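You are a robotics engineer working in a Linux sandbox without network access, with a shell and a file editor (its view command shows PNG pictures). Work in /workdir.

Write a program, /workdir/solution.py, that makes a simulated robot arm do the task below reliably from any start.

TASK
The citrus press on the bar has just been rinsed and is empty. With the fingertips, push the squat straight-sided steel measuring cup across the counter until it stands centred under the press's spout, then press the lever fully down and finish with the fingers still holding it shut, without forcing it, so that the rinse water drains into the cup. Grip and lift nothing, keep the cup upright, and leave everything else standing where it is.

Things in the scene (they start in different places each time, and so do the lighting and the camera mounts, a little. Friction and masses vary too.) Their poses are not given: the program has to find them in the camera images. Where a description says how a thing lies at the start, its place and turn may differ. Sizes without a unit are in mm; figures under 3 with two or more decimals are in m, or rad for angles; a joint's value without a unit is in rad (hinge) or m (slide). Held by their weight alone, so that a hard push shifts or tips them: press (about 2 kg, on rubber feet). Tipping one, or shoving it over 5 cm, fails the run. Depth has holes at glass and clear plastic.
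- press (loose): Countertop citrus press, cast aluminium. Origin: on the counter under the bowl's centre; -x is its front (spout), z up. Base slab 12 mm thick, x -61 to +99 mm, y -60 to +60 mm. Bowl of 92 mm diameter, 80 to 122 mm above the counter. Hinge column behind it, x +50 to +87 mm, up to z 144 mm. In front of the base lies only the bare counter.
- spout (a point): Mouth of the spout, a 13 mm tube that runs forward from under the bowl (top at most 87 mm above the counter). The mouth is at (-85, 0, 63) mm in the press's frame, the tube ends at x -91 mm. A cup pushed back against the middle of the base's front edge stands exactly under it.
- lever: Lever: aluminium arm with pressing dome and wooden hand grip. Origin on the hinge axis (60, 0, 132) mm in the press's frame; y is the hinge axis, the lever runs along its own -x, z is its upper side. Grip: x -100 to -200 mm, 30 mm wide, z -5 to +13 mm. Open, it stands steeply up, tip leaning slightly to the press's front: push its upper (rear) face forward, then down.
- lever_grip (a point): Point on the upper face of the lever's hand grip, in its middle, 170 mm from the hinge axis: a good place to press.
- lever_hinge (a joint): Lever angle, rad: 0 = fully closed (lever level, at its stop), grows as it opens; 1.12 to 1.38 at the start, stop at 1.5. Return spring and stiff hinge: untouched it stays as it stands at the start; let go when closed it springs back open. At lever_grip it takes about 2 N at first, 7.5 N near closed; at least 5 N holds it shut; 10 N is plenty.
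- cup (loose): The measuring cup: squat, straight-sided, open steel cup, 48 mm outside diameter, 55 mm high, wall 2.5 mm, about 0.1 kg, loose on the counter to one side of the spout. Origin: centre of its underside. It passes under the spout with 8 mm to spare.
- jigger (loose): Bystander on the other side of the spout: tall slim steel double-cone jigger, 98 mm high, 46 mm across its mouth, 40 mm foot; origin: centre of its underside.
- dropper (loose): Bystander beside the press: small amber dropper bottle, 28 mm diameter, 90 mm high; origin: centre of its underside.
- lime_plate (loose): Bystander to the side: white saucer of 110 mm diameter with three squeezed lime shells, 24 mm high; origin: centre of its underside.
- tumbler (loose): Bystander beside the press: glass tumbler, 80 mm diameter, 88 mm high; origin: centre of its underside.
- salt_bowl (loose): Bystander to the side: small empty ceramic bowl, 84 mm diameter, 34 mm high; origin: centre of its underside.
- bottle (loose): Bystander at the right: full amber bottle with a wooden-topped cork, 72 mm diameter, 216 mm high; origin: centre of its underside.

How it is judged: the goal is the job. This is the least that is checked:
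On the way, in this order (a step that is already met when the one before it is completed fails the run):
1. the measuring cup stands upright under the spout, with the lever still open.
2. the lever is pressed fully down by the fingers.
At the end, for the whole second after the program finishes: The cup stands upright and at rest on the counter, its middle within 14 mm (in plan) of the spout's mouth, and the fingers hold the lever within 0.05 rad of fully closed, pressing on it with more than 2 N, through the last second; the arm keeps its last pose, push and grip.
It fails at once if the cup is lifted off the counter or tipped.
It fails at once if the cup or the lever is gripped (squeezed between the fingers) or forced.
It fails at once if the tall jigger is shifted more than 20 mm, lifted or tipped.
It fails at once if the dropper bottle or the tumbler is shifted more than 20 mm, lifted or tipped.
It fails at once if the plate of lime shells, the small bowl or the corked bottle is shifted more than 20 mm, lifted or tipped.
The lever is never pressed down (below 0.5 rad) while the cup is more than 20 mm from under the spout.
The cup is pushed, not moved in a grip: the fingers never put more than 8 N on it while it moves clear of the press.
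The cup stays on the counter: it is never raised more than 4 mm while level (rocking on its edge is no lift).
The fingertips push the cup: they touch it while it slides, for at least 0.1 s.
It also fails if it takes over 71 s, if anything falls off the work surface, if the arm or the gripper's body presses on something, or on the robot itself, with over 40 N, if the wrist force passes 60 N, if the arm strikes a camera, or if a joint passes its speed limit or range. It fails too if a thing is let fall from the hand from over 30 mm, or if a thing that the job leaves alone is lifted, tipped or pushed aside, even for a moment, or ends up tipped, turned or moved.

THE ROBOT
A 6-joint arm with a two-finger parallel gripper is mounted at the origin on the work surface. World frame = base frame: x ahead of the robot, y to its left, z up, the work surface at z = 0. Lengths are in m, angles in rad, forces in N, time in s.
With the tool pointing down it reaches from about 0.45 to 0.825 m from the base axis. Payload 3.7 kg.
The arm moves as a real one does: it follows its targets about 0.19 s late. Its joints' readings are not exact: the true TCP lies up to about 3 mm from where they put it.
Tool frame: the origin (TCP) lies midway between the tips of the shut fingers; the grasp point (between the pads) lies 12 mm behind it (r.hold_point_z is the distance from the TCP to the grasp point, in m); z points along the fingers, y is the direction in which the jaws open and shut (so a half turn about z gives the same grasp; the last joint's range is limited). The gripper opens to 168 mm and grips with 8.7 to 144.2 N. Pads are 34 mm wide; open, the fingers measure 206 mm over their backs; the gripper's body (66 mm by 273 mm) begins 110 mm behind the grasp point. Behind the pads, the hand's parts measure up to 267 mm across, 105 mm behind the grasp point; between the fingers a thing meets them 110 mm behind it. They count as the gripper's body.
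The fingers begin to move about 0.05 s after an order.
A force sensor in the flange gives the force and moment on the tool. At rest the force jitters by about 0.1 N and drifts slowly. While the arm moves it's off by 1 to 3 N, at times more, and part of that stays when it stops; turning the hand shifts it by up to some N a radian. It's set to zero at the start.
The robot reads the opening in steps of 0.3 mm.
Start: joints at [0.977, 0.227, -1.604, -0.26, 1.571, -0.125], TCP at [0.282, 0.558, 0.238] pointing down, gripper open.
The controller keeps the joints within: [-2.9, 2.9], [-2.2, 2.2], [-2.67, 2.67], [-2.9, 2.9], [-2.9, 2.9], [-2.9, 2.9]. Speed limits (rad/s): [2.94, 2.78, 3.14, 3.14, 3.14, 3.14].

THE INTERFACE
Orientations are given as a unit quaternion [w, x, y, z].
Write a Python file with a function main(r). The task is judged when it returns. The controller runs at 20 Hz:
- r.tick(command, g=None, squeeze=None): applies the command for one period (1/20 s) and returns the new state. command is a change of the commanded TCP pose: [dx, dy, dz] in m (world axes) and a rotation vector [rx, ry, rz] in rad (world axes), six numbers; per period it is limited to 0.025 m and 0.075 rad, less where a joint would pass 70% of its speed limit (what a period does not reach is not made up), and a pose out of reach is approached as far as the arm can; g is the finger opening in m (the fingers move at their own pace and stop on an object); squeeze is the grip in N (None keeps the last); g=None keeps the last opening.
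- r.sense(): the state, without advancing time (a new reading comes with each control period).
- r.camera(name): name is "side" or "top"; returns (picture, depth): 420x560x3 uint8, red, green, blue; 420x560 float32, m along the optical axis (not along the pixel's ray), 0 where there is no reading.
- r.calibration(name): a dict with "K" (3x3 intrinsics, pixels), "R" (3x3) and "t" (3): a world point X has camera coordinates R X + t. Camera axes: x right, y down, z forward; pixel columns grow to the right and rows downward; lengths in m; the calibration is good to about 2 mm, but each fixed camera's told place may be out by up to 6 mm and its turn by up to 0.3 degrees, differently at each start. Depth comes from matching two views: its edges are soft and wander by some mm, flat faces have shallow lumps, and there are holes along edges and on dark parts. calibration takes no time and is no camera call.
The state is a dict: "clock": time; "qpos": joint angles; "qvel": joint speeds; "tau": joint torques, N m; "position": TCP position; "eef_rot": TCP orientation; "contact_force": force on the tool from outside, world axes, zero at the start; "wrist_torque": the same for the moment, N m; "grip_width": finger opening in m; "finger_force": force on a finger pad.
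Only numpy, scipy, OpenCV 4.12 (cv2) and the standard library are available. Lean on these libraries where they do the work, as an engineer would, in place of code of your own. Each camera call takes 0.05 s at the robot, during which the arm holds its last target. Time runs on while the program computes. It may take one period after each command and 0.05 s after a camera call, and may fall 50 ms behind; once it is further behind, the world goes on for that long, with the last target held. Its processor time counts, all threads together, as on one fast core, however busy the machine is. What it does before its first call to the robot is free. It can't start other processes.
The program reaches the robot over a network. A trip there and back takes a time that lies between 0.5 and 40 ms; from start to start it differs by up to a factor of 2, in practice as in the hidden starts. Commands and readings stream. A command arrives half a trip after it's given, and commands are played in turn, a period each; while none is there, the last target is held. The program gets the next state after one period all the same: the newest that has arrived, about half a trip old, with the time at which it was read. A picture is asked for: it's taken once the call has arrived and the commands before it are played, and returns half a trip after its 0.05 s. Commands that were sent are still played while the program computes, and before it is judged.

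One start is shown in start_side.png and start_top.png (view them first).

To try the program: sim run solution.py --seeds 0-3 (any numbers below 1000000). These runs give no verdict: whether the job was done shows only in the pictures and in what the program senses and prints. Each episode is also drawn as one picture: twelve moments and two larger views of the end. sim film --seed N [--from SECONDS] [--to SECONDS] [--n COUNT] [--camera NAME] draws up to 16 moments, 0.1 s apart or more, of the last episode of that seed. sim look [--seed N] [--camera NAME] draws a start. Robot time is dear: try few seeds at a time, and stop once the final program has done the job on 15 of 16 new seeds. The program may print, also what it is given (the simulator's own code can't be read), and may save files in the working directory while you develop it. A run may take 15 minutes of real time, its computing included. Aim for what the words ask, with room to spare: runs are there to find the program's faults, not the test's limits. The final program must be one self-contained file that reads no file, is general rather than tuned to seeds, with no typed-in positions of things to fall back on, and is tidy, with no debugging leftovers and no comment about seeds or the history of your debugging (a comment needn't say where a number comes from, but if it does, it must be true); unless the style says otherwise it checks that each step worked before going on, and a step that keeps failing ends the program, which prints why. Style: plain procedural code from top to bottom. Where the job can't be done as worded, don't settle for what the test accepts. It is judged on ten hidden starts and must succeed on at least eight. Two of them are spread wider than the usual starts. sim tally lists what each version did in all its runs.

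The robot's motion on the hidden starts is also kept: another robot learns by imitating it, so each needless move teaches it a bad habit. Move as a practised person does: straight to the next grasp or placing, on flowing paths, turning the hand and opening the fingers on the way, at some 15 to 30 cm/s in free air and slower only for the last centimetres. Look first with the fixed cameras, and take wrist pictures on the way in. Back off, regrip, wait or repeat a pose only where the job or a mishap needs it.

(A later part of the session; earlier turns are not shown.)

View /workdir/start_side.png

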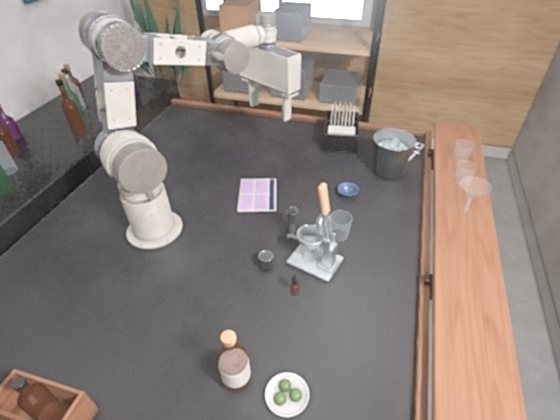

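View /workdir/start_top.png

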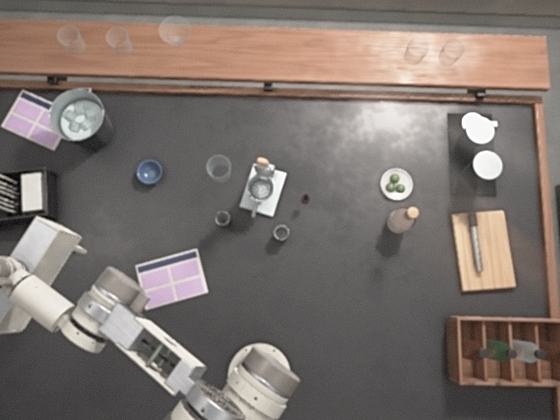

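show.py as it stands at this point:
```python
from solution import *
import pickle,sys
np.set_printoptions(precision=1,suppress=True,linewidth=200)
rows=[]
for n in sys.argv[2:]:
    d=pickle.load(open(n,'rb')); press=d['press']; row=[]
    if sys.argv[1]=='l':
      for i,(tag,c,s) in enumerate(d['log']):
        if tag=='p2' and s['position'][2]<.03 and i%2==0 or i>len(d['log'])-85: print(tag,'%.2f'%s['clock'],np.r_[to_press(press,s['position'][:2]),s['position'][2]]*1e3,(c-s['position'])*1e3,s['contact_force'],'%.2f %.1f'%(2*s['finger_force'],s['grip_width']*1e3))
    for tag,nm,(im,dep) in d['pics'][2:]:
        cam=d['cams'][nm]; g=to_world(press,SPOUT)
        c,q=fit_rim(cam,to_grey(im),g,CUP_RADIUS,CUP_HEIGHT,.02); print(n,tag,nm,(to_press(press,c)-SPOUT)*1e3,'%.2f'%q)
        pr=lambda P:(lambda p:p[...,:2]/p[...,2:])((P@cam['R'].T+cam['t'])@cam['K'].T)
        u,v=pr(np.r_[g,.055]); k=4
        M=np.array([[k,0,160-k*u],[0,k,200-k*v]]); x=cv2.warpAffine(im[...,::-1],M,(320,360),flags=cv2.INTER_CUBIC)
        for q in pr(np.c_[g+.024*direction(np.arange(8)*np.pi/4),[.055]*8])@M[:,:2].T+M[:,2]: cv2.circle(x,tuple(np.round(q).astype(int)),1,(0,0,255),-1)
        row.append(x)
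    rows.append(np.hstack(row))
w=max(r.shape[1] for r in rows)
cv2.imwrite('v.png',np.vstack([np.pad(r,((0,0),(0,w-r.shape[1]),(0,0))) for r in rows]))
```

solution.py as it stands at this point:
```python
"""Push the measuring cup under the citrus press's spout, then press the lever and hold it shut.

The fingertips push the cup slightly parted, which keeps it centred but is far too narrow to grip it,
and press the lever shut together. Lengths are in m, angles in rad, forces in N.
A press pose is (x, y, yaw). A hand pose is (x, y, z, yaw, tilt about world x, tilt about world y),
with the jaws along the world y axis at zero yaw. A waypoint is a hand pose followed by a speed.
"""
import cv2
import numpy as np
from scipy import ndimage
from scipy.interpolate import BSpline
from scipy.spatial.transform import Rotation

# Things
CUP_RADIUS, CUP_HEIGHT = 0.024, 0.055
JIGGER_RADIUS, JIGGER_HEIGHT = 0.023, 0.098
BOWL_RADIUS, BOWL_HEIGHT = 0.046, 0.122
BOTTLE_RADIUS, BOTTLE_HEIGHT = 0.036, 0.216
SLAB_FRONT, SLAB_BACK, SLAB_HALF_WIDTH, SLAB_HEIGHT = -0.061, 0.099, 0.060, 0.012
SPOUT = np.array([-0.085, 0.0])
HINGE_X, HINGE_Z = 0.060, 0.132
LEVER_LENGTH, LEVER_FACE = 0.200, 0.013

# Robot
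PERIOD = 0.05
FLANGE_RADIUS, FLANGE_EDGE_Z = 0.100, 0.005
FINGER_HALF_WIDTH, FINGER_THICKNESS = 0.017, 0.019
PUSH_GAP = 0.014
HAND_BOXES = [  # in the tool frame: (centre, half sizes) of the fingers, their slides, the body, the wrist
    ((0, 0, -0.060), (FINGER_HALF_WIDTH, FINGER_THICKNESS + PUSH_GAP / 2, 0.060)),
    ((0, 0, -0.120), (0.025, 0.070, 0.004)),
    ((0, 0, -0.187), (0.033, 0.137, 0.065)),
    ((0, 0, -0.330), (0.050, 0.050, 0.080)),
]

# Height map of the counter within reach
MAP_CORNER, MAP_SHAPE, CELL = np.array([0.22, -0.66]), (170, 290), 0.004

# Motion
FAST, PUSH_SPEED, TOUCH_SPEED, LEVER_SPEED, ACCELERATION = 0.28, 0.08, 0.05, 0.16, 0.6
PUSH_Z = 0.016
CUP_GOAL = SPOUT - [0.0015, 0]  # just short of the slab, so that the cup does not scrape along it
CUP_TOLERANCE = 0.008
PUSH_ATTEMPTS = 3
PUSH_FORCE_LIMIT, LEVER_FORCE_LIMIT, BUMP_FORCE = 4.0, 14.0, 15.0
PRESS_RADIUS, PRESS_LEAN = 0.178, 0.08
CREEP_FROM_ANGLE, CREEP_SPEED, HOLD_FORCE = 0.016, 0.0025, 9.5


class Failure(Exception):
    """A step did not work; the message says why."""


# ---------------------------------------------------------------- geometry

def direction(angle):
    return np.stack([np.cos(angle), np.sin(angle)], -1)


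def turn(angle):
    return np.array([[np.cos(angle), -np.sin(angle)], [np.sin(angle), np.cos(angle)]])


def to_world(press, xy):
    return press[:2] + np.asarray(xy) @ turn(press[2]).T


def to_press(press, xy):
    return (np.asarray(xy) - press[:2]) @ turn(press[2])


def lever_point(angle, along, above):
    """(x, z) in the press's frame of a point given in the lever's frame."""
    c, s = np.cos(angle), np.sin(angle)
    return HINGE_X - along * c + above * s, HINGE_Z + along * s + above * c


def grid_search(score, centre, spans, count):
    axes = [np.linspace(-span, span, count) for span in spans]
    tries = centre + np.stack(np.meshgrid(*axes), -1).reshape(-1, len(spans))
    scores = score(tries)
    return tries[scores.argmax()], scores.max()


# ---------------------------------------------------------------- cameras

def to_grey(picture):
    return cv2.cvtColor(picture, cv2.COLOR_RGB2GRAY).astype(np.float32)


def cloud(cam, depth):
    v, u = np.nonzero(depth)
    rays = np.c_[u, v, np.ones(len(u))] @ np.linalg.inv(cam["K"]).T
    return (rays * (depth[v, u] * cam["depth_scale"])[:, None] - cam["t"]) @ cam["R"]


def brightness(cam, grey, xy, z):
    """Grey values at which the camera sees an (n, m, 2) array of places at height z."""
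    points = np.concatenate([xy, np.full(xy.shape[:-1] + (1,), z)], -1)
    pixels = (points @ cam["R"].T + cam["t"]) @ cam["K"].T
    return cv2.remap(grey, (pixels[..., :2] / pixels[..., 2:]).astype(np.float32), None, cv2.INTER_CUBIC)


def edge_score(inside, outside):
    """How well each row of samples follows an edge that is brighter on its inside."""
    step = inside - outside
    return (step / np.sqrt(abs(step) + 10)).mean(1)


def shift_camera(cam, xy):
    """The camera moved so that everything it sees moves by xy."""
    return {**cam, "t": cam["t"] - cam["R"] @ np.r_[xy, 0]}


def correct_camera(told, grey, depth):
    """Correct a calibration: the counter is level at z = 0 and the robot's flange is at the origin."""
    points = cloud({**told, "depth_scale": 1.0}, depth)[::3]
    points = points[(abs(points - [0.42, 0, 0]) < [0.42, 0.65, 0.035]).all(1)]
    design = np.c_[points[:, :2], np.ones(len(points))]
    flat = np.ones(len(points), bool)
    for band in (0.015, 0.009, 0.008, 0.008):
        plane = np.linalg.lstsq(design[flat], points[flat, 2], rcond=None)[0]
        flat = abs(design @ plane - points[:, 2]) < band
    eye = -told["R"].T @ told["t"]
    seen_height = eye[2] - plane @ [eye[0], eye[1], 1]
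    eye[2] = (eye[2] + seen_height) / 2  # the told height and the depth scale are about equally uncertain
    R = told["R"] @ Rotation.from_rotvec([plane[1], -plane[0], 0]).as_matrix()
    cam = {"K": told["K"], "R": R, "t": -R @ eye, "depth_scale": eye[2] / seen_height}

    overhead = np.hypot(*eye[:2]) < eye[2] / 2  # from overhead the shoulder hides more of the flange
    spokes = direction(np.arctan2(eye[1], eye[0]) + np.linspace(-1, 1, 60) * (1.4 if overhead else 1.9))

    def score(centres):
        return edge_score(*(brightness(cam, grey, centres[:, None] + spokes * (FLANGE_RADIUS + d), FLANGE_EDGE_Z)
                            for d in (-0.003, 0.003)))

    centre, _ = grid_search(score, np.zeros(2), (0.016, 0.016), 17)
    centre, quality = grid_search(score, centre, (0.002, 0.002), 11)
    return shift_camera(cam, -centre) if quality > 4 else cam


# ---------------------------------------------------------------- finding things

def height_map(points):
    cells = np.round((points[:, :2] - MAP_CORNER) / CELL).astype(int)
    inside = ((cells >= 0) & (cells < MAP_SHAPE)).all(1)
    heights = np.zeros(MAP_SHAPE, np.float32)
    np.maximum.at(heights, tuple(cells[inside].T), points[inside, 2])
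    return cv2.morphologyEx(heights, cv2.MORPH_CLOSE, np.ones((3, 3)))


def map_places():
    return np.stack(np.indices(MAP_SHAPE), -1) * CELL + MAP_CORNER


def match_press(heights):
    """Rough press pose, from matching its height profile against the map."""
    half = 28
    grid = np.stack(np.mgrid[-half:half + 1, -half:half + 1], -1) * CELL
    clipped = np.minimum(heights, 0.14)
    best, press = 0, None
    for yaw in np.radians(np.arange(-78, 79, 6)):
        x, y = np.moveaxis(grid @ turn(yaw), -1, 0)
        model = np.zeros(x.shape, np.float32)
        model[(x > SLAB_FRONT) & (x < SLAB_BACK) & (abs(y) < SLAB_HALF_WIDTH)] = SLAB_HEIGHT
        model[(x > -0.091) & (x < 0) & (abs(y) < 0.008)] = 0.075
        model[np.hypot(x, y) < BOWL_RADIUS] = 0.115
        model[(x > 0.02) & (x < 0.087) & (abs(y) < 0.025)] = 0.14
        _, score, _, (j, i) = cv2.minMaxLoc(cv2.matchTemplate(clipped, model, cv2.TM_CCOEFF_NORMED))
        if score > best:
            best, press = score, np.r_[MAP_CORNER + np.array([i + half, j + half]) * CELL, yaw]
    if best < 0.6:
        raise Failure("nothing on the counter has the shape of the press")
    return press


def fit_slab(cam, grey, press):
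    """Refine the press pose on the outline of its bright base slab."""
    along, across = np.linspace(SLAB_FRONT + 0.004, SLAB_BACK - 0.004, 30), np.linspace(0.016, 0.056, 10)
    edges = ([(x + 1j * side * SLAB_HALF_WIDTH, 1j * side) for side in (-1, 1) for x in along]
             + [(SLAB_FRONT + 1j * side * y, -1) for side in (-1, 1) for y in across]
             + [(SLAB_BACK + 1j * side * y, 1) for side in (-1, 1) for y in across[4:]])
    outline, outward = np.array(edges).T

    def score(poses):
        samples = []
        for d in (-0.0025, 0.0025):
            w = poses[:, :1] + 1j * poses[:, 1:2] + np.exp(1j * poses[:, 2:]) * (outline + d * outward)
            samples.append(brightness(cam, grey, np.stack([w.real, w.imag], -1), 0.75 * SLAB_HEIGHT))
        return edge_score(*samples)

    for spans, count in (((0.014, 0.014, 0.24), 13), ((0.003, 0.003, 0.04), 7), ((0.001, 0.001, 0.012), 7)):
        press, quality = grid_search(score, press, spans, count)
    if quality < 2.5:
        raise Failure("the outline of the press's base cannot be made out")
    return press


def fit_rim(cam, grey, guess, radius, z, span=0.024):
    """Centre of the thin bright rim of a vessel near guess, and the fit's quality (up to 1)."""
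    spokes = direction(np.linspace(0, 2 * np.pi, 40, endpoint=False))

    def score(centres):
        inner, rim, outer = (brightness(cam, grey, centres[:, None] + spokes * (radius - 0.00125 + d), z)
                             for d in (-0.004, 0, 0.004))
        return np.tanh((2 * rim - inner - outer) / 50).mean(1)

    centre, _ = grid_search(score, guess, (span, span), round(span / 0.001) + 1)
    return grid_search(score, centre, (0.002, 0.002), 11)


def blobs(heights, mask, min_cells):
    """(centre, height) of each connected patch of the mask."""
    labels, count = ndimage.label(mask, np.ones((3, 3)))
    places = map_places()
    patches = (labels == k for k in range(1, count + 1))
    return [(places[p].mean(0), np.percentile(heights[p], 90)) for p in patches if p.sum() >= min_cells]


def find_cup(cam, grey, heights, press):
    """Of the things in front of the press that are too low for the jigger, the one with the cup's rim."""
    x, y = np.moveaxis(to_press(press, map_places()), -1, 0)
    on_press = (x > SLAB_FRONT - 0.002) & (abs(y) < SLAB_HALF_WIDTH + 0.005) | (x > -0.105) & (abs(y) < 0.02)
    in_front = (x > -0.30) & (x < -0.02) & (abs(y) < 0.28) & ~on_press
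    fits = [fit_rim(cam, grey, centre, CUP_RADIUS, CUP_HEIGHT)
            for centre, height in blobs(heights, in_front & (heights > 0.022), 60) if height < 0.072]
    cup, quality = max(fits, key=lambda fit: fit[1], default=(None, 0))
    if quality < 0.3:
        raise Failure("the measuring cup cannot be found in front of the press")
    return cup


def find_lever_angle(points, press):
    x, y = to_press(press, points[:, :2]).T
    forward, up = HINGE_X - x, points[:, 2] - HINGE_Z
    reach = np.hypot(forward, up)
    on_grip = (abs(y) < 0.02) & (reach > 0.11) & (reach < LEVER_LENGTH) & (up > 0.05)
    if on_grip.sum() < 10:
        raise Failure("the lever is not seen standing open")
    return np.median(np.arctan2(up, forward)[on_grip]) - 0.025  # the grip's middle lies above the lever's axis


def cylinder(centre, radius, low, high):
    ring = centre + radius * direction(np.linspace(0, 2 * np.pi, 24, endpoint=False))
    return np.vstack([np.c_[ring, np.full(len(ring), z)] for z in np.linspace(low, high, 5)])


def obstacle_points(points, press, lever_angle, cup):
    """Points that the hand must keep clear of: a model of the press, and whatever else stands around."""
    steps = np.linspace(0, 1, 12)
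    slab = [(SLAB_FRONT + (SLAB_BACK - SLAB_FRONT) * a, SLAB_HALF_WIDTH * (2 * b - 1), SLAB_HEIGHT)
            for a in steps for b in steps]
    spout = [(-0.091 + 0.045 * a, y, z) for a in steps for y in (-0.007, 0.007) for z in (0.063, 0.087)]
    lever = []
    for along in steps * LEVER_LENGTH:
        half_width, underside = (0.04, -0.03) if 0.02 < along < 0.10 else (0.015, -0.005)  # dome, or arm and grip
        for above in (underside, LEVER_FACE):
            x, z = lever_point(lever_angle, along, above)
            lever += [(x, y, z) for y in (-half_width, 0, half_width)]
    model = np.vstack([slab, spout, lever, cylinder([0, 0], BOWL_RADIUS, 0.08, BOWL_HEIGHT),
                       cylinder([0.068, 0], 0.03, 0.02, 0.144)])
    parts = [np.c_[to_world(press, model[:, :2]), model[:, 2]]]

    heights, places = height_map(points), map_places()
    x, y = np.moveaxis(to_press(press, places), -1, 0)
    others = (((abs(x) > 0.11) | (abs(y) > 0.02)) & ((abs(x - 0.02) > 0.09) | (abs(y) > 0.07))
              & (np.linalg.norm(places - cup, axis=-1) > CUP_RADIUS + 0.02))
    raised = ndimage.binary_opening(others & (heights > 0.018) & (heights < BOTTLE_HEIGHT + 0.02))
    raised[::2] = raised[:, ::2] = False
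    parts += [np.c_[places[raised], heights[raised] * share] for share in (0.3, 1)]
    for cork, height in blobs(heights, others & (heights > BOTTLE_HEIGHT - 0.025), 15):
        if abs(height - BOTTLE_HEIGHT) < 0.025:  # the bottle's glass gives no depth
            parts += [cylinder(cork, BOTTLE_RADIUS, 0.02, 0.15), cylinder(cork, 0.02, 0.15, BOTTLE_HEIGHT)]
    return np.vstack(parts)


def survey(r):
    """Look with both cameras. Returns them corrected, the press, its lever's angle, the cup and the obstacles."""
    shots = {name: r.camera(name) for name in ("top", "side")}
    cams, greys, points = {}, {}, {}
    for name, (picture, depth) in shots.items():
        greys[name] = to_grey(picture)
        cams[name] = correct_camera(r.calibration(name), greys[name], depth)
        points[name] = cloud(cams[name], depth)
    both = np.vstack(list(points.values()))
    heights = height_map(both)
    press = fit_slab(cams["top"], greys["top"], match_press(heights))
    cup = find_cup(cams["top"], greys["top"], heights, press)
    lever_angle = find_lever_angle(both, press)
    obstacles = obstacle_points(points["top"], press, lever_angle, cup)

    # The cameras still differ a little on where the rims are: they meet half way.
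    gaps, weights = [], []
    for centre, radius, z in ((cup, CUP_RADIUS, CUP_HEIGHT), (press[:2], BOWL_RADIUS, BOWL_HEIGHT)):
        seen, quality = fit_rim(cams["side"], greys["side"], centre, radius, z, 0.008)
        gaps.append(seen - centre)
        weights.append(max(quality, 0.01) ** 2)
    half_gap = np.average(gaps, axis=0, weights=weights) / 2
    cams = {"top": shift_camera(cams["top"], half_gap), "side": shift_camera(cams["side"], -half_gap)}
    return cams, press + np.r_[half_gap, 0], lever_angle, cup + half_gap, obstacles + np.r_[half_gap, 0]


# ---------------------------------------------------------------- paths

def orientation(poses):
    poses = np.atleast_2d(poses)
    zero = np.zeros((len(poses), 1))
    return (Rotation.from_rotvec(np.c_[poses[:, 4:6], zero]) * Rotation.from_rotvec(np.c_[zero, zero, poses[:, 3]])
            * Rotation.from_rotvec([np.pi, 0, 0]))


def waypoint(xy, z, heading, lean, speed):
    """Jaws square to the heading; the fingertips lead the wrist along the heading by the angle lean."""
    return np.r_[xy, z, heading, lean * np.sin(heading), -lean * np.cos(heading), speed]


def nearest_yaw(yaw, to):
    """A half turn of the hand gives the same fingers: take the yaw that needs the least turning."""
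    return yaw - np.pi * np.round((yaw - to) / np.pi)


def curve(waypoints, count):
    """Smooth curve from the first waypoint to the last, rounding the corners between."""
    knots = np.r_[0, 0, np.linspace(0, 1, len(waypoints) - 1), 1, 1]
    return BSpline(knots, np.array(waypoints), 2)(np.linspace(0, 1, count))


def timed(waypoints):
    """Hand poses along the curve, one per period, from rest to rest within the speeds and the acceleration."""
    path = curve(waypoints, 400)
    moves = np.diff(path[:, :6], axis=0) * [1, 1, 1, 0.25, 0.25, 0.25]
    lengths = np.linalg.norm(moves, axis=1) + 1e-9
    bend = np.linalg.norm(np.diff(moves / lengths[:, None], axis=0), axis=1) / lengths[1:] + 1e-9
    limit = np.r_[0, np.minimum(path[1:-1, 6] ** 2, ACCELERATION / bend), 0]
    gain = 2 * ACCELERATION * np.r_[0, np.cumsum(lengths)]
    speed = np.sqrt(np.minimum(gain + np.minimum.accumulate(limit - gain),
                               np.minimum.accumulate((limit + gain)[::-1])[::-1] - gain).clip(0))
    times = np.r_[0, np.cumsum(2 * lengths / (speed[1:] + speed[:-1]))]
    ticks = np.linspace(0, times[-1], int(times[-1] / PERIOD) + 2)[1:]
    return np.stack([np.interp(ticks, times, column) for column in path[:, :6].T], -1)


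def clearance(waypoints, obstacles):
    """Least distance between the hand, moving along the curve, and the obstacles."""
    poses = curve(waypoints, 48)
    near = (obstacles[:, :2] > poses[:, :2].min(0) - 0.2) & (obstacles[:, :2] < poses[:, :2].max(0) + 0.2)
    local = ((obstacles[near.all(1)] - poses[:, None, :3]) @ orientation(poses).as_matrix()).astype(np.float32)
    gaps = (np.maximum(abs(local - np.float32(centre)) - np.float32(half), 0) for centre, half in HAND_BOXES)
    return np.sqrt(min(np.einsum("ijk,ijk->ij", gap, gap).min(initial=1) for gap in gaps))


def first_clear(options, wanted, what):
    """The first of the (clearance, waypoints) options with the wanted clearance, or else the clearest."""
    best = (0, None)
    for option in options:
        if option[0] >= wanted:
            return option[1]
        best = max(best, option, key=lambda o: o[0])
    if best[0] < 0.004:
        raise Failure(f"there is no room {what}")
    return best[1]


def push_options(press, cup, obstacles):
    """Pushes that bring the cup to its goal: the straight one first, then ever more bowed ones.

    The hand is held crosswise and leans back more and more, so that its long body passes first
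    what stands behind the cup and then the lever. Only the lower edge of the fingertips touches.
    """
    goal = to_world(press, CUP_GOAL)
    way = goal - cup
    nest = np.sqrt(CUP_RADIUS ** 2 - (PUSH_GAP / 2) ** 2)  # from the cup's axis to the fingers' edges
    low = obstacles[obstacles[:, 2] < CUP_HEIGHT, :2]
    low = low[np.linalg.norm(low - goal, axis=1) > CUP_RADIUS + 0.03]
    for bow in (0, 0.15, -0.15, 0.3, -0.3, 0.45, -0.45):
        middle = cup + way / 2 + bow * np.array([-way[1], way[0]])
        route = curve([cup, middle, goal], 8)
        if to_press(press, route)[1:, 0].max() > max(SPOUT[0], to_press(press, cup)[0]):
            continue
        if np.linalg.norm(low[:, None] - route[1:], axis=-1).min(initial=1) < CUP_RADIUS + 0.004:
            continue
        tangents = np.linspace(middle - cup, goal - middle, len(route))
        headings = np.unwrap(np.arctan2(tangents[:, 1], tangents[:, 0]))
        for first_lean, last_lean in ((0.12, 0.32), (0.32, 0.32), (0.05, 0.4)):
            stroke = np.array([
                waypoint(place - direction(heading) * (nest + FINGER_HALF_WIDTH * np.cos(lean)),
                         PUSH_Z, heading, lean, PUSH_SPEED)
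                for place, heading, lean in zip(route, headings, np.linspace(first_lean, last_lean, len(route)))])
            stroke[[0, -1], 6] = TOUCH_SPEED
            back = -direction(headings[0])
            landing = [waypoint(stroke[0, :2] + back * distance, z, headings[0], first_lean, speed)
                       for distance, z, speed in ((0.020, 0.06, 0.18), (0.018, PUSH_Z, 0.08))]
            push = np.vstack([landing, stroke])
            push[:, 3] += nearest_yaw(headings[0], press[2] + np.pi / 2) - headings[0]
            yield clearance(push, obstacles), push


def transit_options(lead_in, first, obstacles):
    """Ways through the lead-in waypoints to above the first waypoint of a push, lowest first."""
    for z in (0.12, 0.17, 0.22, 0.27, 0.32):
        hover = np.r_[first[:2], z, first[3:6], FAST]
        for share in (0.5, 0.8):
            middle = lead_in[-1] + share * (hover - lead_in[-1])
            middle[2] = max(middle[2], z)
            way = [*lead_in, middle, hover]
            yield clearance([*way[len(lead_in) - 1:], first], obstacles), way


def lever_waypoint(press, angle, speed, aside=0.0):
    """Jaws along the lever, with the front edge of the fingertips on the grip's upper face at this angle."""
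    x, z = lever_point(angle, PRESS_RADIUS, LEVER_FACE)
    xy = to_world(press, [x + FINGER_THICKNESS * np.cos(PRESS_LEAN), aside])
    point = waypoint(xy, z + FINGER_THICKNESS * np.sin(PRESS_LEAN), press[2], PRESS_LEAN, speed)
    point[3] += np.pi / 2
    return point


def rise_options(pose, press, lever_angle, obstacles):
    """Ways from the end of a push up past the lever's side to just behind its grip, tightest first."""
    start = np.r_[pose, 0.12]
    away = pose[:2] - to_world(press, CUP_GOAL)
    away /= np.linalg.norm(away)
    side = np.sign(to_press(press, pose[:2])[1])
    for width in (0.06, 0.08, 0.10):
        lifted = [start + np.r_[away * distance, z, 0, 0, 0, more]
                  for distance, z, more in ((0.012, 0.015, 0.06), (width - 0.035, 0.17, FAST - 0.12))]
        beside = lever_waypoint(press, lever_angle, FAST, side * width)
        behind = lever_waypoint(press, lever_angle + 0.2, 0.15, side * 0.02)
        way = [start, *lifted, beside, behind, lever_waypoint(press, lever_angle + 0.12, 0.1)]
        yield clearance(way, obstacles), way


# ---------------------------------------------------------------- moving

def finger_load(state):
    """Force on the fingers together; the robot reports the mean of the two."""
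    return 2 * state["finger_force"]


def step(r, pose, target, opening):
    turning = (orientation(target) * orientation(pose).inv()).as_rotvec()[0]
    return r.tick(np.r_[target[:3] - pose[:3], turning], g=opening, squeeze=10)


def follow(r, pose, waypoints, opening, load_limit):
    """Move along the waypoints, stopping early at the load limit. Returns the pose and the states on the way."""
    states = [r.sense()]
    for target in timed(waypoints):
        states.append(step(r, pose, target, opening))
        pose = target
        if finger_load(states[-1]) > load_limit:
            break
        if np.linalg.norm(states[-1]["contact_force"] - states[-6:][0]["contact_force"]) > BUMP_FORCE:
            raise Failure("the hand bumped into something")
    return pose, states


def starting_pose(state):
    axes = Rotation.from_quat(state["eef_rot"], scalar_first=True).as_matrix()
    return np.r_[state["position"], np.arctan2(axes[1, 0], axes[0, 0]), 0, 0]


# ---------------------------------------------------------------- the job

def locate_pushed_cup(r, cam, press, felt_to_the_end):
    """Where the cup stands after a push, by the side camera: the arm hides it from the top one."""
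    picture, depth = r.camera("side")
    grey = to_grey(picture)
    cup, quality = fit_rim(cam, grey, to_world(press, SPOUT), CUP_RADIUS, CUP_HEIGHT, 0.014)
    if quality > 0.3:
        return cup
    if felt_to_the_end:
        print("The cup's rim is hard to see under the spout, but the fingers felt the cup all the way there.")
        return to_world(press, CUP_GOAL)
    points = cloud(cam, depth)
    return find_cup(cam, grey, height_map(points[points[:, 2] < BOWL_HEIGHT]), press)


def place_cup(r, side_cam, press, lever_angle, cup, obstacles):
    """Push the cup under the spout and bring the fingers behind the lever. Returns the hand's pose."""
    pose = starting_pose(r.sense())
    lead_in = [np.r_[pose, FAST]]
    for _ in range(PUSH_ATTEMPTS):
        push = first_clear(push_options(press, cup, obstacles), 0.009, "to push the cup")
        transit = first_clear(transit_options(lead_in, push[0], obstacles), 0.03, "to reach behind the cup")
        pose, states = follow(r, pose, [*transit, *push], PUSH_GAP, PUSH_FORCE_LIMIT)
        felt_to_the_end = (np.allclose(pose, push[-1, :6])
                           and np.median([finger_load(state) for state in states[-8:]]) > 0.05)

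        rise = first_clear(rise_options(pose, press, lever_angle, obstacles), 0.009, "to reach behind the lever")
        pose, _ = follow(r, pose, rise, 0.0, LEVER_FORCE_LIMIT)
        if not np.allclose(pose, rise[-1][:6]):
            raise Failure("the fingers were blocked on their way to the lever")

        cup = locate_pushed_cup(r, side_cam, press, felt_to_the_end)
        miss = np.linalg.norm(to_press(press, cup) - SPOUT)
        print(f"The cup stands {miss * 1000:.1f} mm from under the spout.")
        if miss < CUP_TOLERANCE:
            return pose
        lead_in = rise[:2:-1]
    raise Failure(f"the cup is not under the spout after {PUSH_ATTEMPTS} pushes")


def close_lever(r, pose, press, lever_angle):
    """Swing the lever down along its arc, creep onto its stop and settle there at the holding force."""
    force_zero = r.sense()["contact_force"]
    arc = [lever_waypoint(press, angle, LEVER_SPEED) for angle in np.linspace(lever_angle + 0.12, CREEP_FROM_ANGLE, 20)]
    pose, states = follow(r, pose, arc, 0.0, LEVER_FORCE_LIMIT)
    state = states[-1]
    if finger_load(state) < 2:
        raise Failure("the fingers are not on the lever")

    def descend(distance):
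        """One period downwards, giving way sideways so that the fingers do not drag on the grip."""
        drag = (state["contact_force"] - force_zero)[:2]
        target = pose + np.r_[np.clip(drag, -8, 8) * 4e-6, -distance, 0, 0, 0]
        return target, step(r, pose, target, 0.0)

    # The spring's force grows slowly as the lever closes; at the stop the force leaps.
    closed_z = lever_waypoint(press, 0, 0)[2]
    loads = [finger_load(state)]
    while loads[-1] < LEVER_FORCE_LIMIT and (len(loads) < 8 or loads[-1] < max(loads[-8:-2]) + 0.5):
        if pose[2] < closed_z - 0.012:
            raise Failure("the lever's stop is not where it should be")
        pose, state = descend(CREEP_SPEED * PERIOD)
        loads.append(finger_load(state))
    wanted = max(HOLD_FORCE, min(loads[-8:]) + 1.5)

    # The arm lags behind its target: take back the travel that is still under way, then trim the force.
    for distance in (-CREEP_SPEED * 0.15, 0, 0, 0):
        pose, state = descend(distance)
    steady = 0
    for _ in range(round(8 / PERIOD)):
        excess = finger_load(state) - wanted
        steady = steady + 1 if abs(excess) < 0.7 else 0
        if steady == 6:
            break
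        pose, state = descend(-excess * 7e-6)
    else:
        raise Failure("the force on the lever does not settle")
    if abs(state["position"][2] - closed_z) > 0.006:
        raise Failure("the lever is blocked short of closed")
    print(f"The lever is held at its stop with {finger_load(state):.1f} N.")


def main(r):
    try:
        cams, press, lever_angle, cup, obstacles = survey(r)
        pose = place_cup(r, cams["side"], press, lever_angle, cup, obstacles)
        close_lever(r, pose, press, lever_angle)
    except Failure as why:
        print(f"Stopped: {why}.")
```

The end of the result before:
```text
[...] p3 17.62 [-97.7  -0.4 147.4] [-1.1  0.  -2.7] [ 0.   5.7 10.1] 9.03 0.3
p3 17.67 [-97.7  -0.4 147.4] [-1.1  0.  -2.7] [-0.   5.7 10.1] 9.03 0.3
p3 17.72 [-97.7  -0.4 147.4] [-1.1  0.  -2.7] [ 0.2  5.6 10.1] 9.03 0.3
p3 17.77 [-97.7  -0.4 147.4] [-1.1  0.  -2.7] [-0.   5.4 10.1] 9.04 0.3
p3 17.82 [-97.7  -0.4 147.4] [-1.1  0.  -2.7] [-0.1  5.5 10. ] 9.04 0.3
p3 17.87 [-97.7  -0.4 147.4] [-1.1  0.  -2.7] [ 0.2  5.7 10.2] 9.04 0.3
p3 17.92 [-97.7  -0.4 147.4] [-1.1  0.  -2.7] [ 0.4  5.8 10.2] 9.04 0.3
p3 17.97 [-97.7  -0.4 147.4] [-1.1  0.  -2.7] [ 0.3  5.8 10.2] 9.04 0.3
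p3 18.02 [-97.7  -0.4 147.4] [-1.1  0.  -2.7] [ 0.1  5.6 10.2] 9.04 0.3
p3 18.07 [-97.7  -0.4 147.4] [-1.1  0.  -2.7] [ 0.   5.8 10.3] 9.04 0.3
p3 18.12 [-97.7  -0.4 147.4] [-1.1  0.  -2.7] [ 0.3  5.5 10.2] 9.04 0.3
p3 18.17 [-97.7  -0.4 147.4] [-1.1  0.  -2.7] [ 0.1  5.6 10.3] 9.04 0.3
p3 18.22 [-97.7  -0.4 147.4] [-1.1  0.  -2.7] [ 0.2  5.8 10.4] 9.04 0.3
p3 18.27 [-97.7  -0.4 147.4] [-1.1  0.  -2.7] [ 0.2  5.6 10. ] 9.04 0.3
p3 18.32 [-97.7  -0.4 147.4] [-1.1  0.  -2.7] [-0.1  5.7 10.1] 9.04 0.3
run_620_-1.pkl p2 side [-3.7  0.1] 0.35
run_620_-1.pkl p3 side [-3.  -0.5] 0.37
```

```bash
cd /workdir; python3 - <<'E'
s=open('solution.py').read()
s=s.replace("follow(r, pose, rise, 0.0, LEVER_FORCE_LIMIT)","follow(r, pose, rise, PUSH_GAP, LEVER_FORCE_LIMIT)")
s=s.replace("CREEP_FROM_ANGLE, CREEP_SPEED, HOLD_FORCE = 0.016, 0.0025, 9.5","CREEP_FROM_ANGLE, CREEP_SPEED, TRIM_SPEED = 0.010, 0.0013, 0.0004\nHOLD_FORCE = (7.0, 11.5)")
a=s.index("    def descend("); b=s.index("    if abs(state[\"position\"][2] - closed_z)")
s=s[:a]+'''    # The spring's force grows slowly as the lever closes; at the stop, which is very stiff, it leaps.
    closed_z = lever_waypoint(press, 0, 0)[2]
    loads = [finger_load(earlier) for earlier in states[-8:]]
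    while loads[-1] < min(max(loads[-8:-3]) + 0.6, LEVER_FORCE_LIMIT):
        if pose[2] < closed_z - 0.012:
            raise Failure("the lever's stop is not where it should be")
        drag = np.clip((state["contact_force"] - force_zero)[:2], -8, 8)
        target = pose + PERIOD * np.r_[drag * GIVE_WAY, -CREEP_SPEED, 0, 0, 0]
        pose, state = target, step(r, pose, target, 0.0)
        loads.append(finger_load(state))

    # The arm lags behind its target: take back the travel that is still under way, then trim the force.
    rise, steady = CREEP_SPEED * LAG, 0
    for _ in range(round(10 / PERIOD)):
        target = pose + [0, 0, rise, 0, 0, 0]
        pose, state = target, step(r, pose, target, 0.0)
        outside = finger_load(state) - np.clip(finger_load(state), *HOLD_FORCE)
        rise = np.clip(outside, -1, 4) * TRIM_SPEED * PERIOD + np.sign(outside) * TRIM_SPEED * PERIOD / 2
        steady = 0 if outside else steady + 1
        if steady == 7:
            break
    else:
        raise Failure("the force on the lever does not settle")
'''+s[b:]
s=s.replace("np.clip(outside, -1, 4) * TRIM_SPEED * PERIOD + np.sign(outside) * TRIM_SPEED * PERIOD / 2","np.sign(outside) * np.clip(abs(outside) / 2, 1, 4) * TRIM_SPEED * PERIOD")
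s=s.replace("PERIOD = 0.05","PERIOD, LAG = 0.05, 0.19").replace("HOLD_FORCE = (7.0, 11.5)","GIVE_WAY = 8e-5  # m/s per N of sideways drag, so that the fingers do not pull at the lever's grip\nHOLD_FORCE = (7.0, 11.5)")
open('solution.py','w').write(s)
E
rm run_*.pkl; cat solution.py dev_main.py > dev.py; sim run dev.py --seeds 8;  sim run dev.py --seeds 11-14; python3 show.py n run_*.pkl
```

View /workdir/v.png

```text
seed 8: ran (16.66 s, 0.19 s of it while the program computed)
  peaks (forces smoothed over 0.04 s; joint_speed as a share of its limit): {'wrist_N': 13.24, 'joint_speed': 0.41}
  printed:
    The cup's rim is hard to see under the spout, but the fingers felt the cup all the way there.
    The cup stands 1.5 mm from under the spout.
    The lever is held at its stop with 9.8 N.
    run_508_240.pkl yaw 35 cup [-126.   99.] push peak 1.08 lever peak 12.6 end 9.7 z 147.3 [ 7.2 -1.8  9.5]
seed 8 drawn, picture: /workdir/pics/film_26_8.png
1 run
seed 11: ran (15.79 s, 0.23 s of it while the program computed)
  peaks (forces smoothed over 0.04 s; joint_speed as a share of its limit): {'wrist_N': 12.96, 'joint_speed': 0.27}
  printed:
    The cup's rim is hard to see under the spout, but the fingers felt the cup all the way there.
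    The cup stands 1.5 mm from under the spout.
    The lever is held at its stop with 10.0 N.
    run_539_-38.pkl yaw -25 cup [-108.   78.] push peak 0.28 lever peak 12.7 end 9.9 z 147.2 [ 0.  -0.4 10.2]
seed 12: ran (18.97 s, 0.21 s of it while the program computed)
  peaks (forces smoothed over 0.04 s; joint_speed as a share of its limit): {'wrist_N': 12.67, 'joint_speed': 0.4}
  printed:
    The cup stands 5.6 mm from under the spout.
    The lever is held at its stop with 9.7 N.
    run_571_30.pkl yaw -8 cup [-110. -128.] push peak 0.30 lever peak 12.5 end 9.7 z 147.3 [ 1.1 -0.7 10.1]
seed 13: ran (15.72 s, 0.2 s of it while the program computed)
  peaks (forces smoothed over 0.04 s; joint_speed as a share of its limit): {'wrist_N': 11.12, 'joint_speed': 0.19}
  printed:
    The cup stands 6.8 mm from under the spout.
    The lever is held at its stop with 10.6 N.
    run_670_61.pkl yaw -34 cup [-106.  109.] push peak 0.58 lever peak 10.6 end 10.6 z 147.5 [-3.6 -0.  10.8]
seed 14: ran (16.61 s, 0.21 s of it while the program computed)
  peaks (forces smoothed over 0.04 s; joint_speed as a share of its limit): {'wrist_N': 11.21, 'joint_speed': 0.28}
  printed:
    The cup stands 2.6 mm from under the spout.
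    The lever is held at its stop with 10.6 N.
    run_575_-108.pkl yaw 21 cup [-120.  -96.] push peak 0.75 lever peak 10.6 end 10.6 z 147.3 [-3.3  1.8 10.4]
seed 11 drawn, picture: /workdir/pics/film_30_11.png
seed 12 drawn, picture: /workdir/pics/film_30_12.png
seed 13 drawn, picture: /workdir/pics/film_30_13.png
seed 14 drawn, picture: /workdir/pics/film_30_14.png
4 run
run_508_240.pkl p2 side [-4.3  3.6] 0.25
run_508_240.pkl p3 side [-5.5  3.9] 0.25
run_539_-38.pkl p2 side [-3.1  7.8] 0.26
run_539_-38.pkl p3 side [21.2  2.7] 0.18
run_571_30.pkl p2 side [-5.6 -0.4] 0.41
run_571_30.pkl p3 side [-5.3  0.1] 0.41
run_575_-108.pkl p2 side [-0.8  2.4] 0.50
run_575_-108.pkl p3 side [-0.1  3. ] 0.50
run_670_61.pkl p2 side [-3.8  5.6] 0.71
run_670_61.pkl p3 side [-3.8  5.6] 0.76
```

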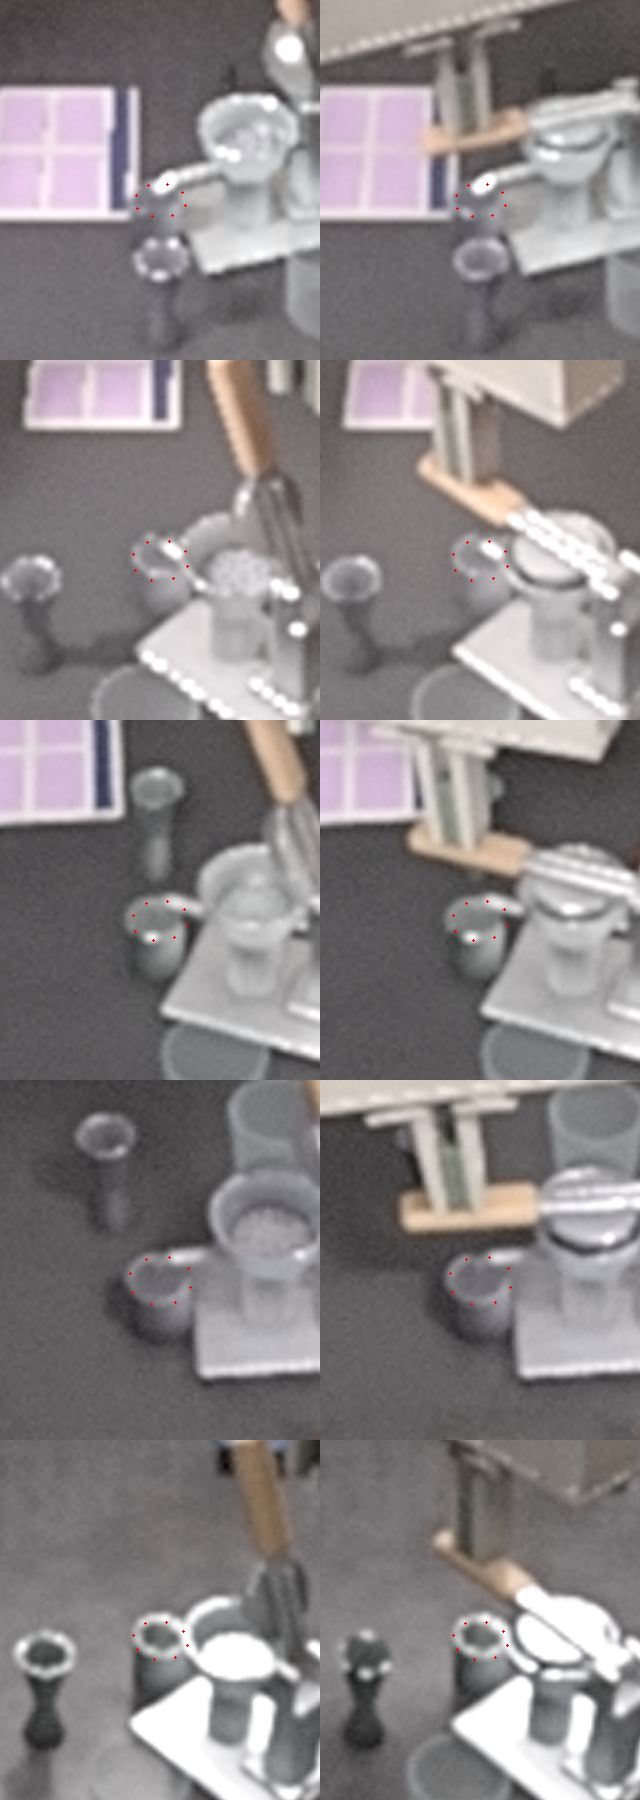

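```bash
cd /workdir; cat > t5.py <<'E'
from solution import *
import pickle,glob
np.set_printoptions(precision=1,suppress=True,linewidth=200)
spokes = direction(np.linspace(0, 2 * np.pi, 40, endpoint=False))
def ridge(cam,grey,c,k):
    i,r,o=(brightness(cam, grey, c[:, None] + spokes * (CUP_RADIUS - 0.00125 + d), CUP_HEIGHT) for d in (-0.004, 0, 0.004))
    return np.tanh((2*r-i-o)/k)
for n in sorted(glob.glob('run_*.pkl')):
    d=pickle.load(open(n,'rb')); press=d['press']; L=[x for x in d['log'] if x[0]=='p2']
    i=next(i for i,x in enumerate(L) if x[2]['finger_force']>.02); j=max(i for i,x in enumerate(L) if x[2]['finger_force']>.04)
    def fr(k):
        s=L[k][2]; A=Rotation.from_quat(s['eef_rot'],scalar_first=True).as_matrix(); h=A[:2,0]/np.linalg.norm(A[:2,0]); return s['position'][:2],h
    out=[]
    for k in (i-1,i):
        p,h=fr(k); v=d['cup']-p; h*=np.sign(h@v); out+=[h@v*1e3]
    out+=[(h[0]*v[1]-h[1]*v[0])*1e3]
    g=to_world(press,CUP_GOAL); p,h=fr(j); h*=np.sign(h@(g-p)); end=min(h@(g-fr(k)[0]) for k in range(j-6,j+3))
    cam=d['cams']['side']; before=to_grey(d['pics'][1][2][0]); res=[]
    for pic in d['pics'][2:]:
      now=to_grey(pic[2][0])
      for k in (50,25):
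        f=lambda c:(ridge(cam,now,c,k)-ridge(cam,before,c,k).clip(0)).mean(1)
        c,q=grid_search(f,to_world(press,SPOUT),(.016,.016),33); res.append('%s %.2f'%((to_press(press,c)-SPOUT)*1e3,q))
    print(n,'first',np.array(out),'end %.1f'%(end*1e3),'side',np.sign(to_press(press,d['cup'])[1]),res)
E
python3 t5.py
```

View /workdir/pics/film_30_14.png

```text
run_508_240.pkl first [39.  35.9 -1.2] end 41.0 side 1.0 ['[  4.7 -10.7] 0.02', '[-2.9  4.5] 0.07', '[ 3.6 -8.7] 0.07', '[ 3.1 -9.5] 0.11']
run_539_-38.pkl first [32.7 29.8 -1.1] end 40.6 side 1.0 ['[-3.3  7.3] 0.20', '[-3.3  7.3] 0.26', '[-5.2  6.4] 0.06', '[-4.7  5.5] 0.13']
run_571_30.pkl first [40.3 37.7  0.9] end 40.2 side -1.0 ['[-5.1  0.3] 0.31', '[-6.1  0.2] 0.47', '[-5.1  0.3] 0.32', '[-5.1  0.3] 0.47']
run_575_-108.pkl first [45.1 42.1  0.2] end 39.5 side -1.0 ['[-1.2  2.6] 0.40', '[-1.2  2.6] 0.58', '[-1.2  2.6] 0.40', '[-1.2  2.6] 0.56']
run_670_61.pkl first [38.2 36.1 -0.7] end 40.5 side 1.0 ['[-4.7  5.2] 0.55', '[-4.7  5.2] 0.69', '[-3.9  5.8] 0.60', '[-4.5  6.6] 0.73']
```

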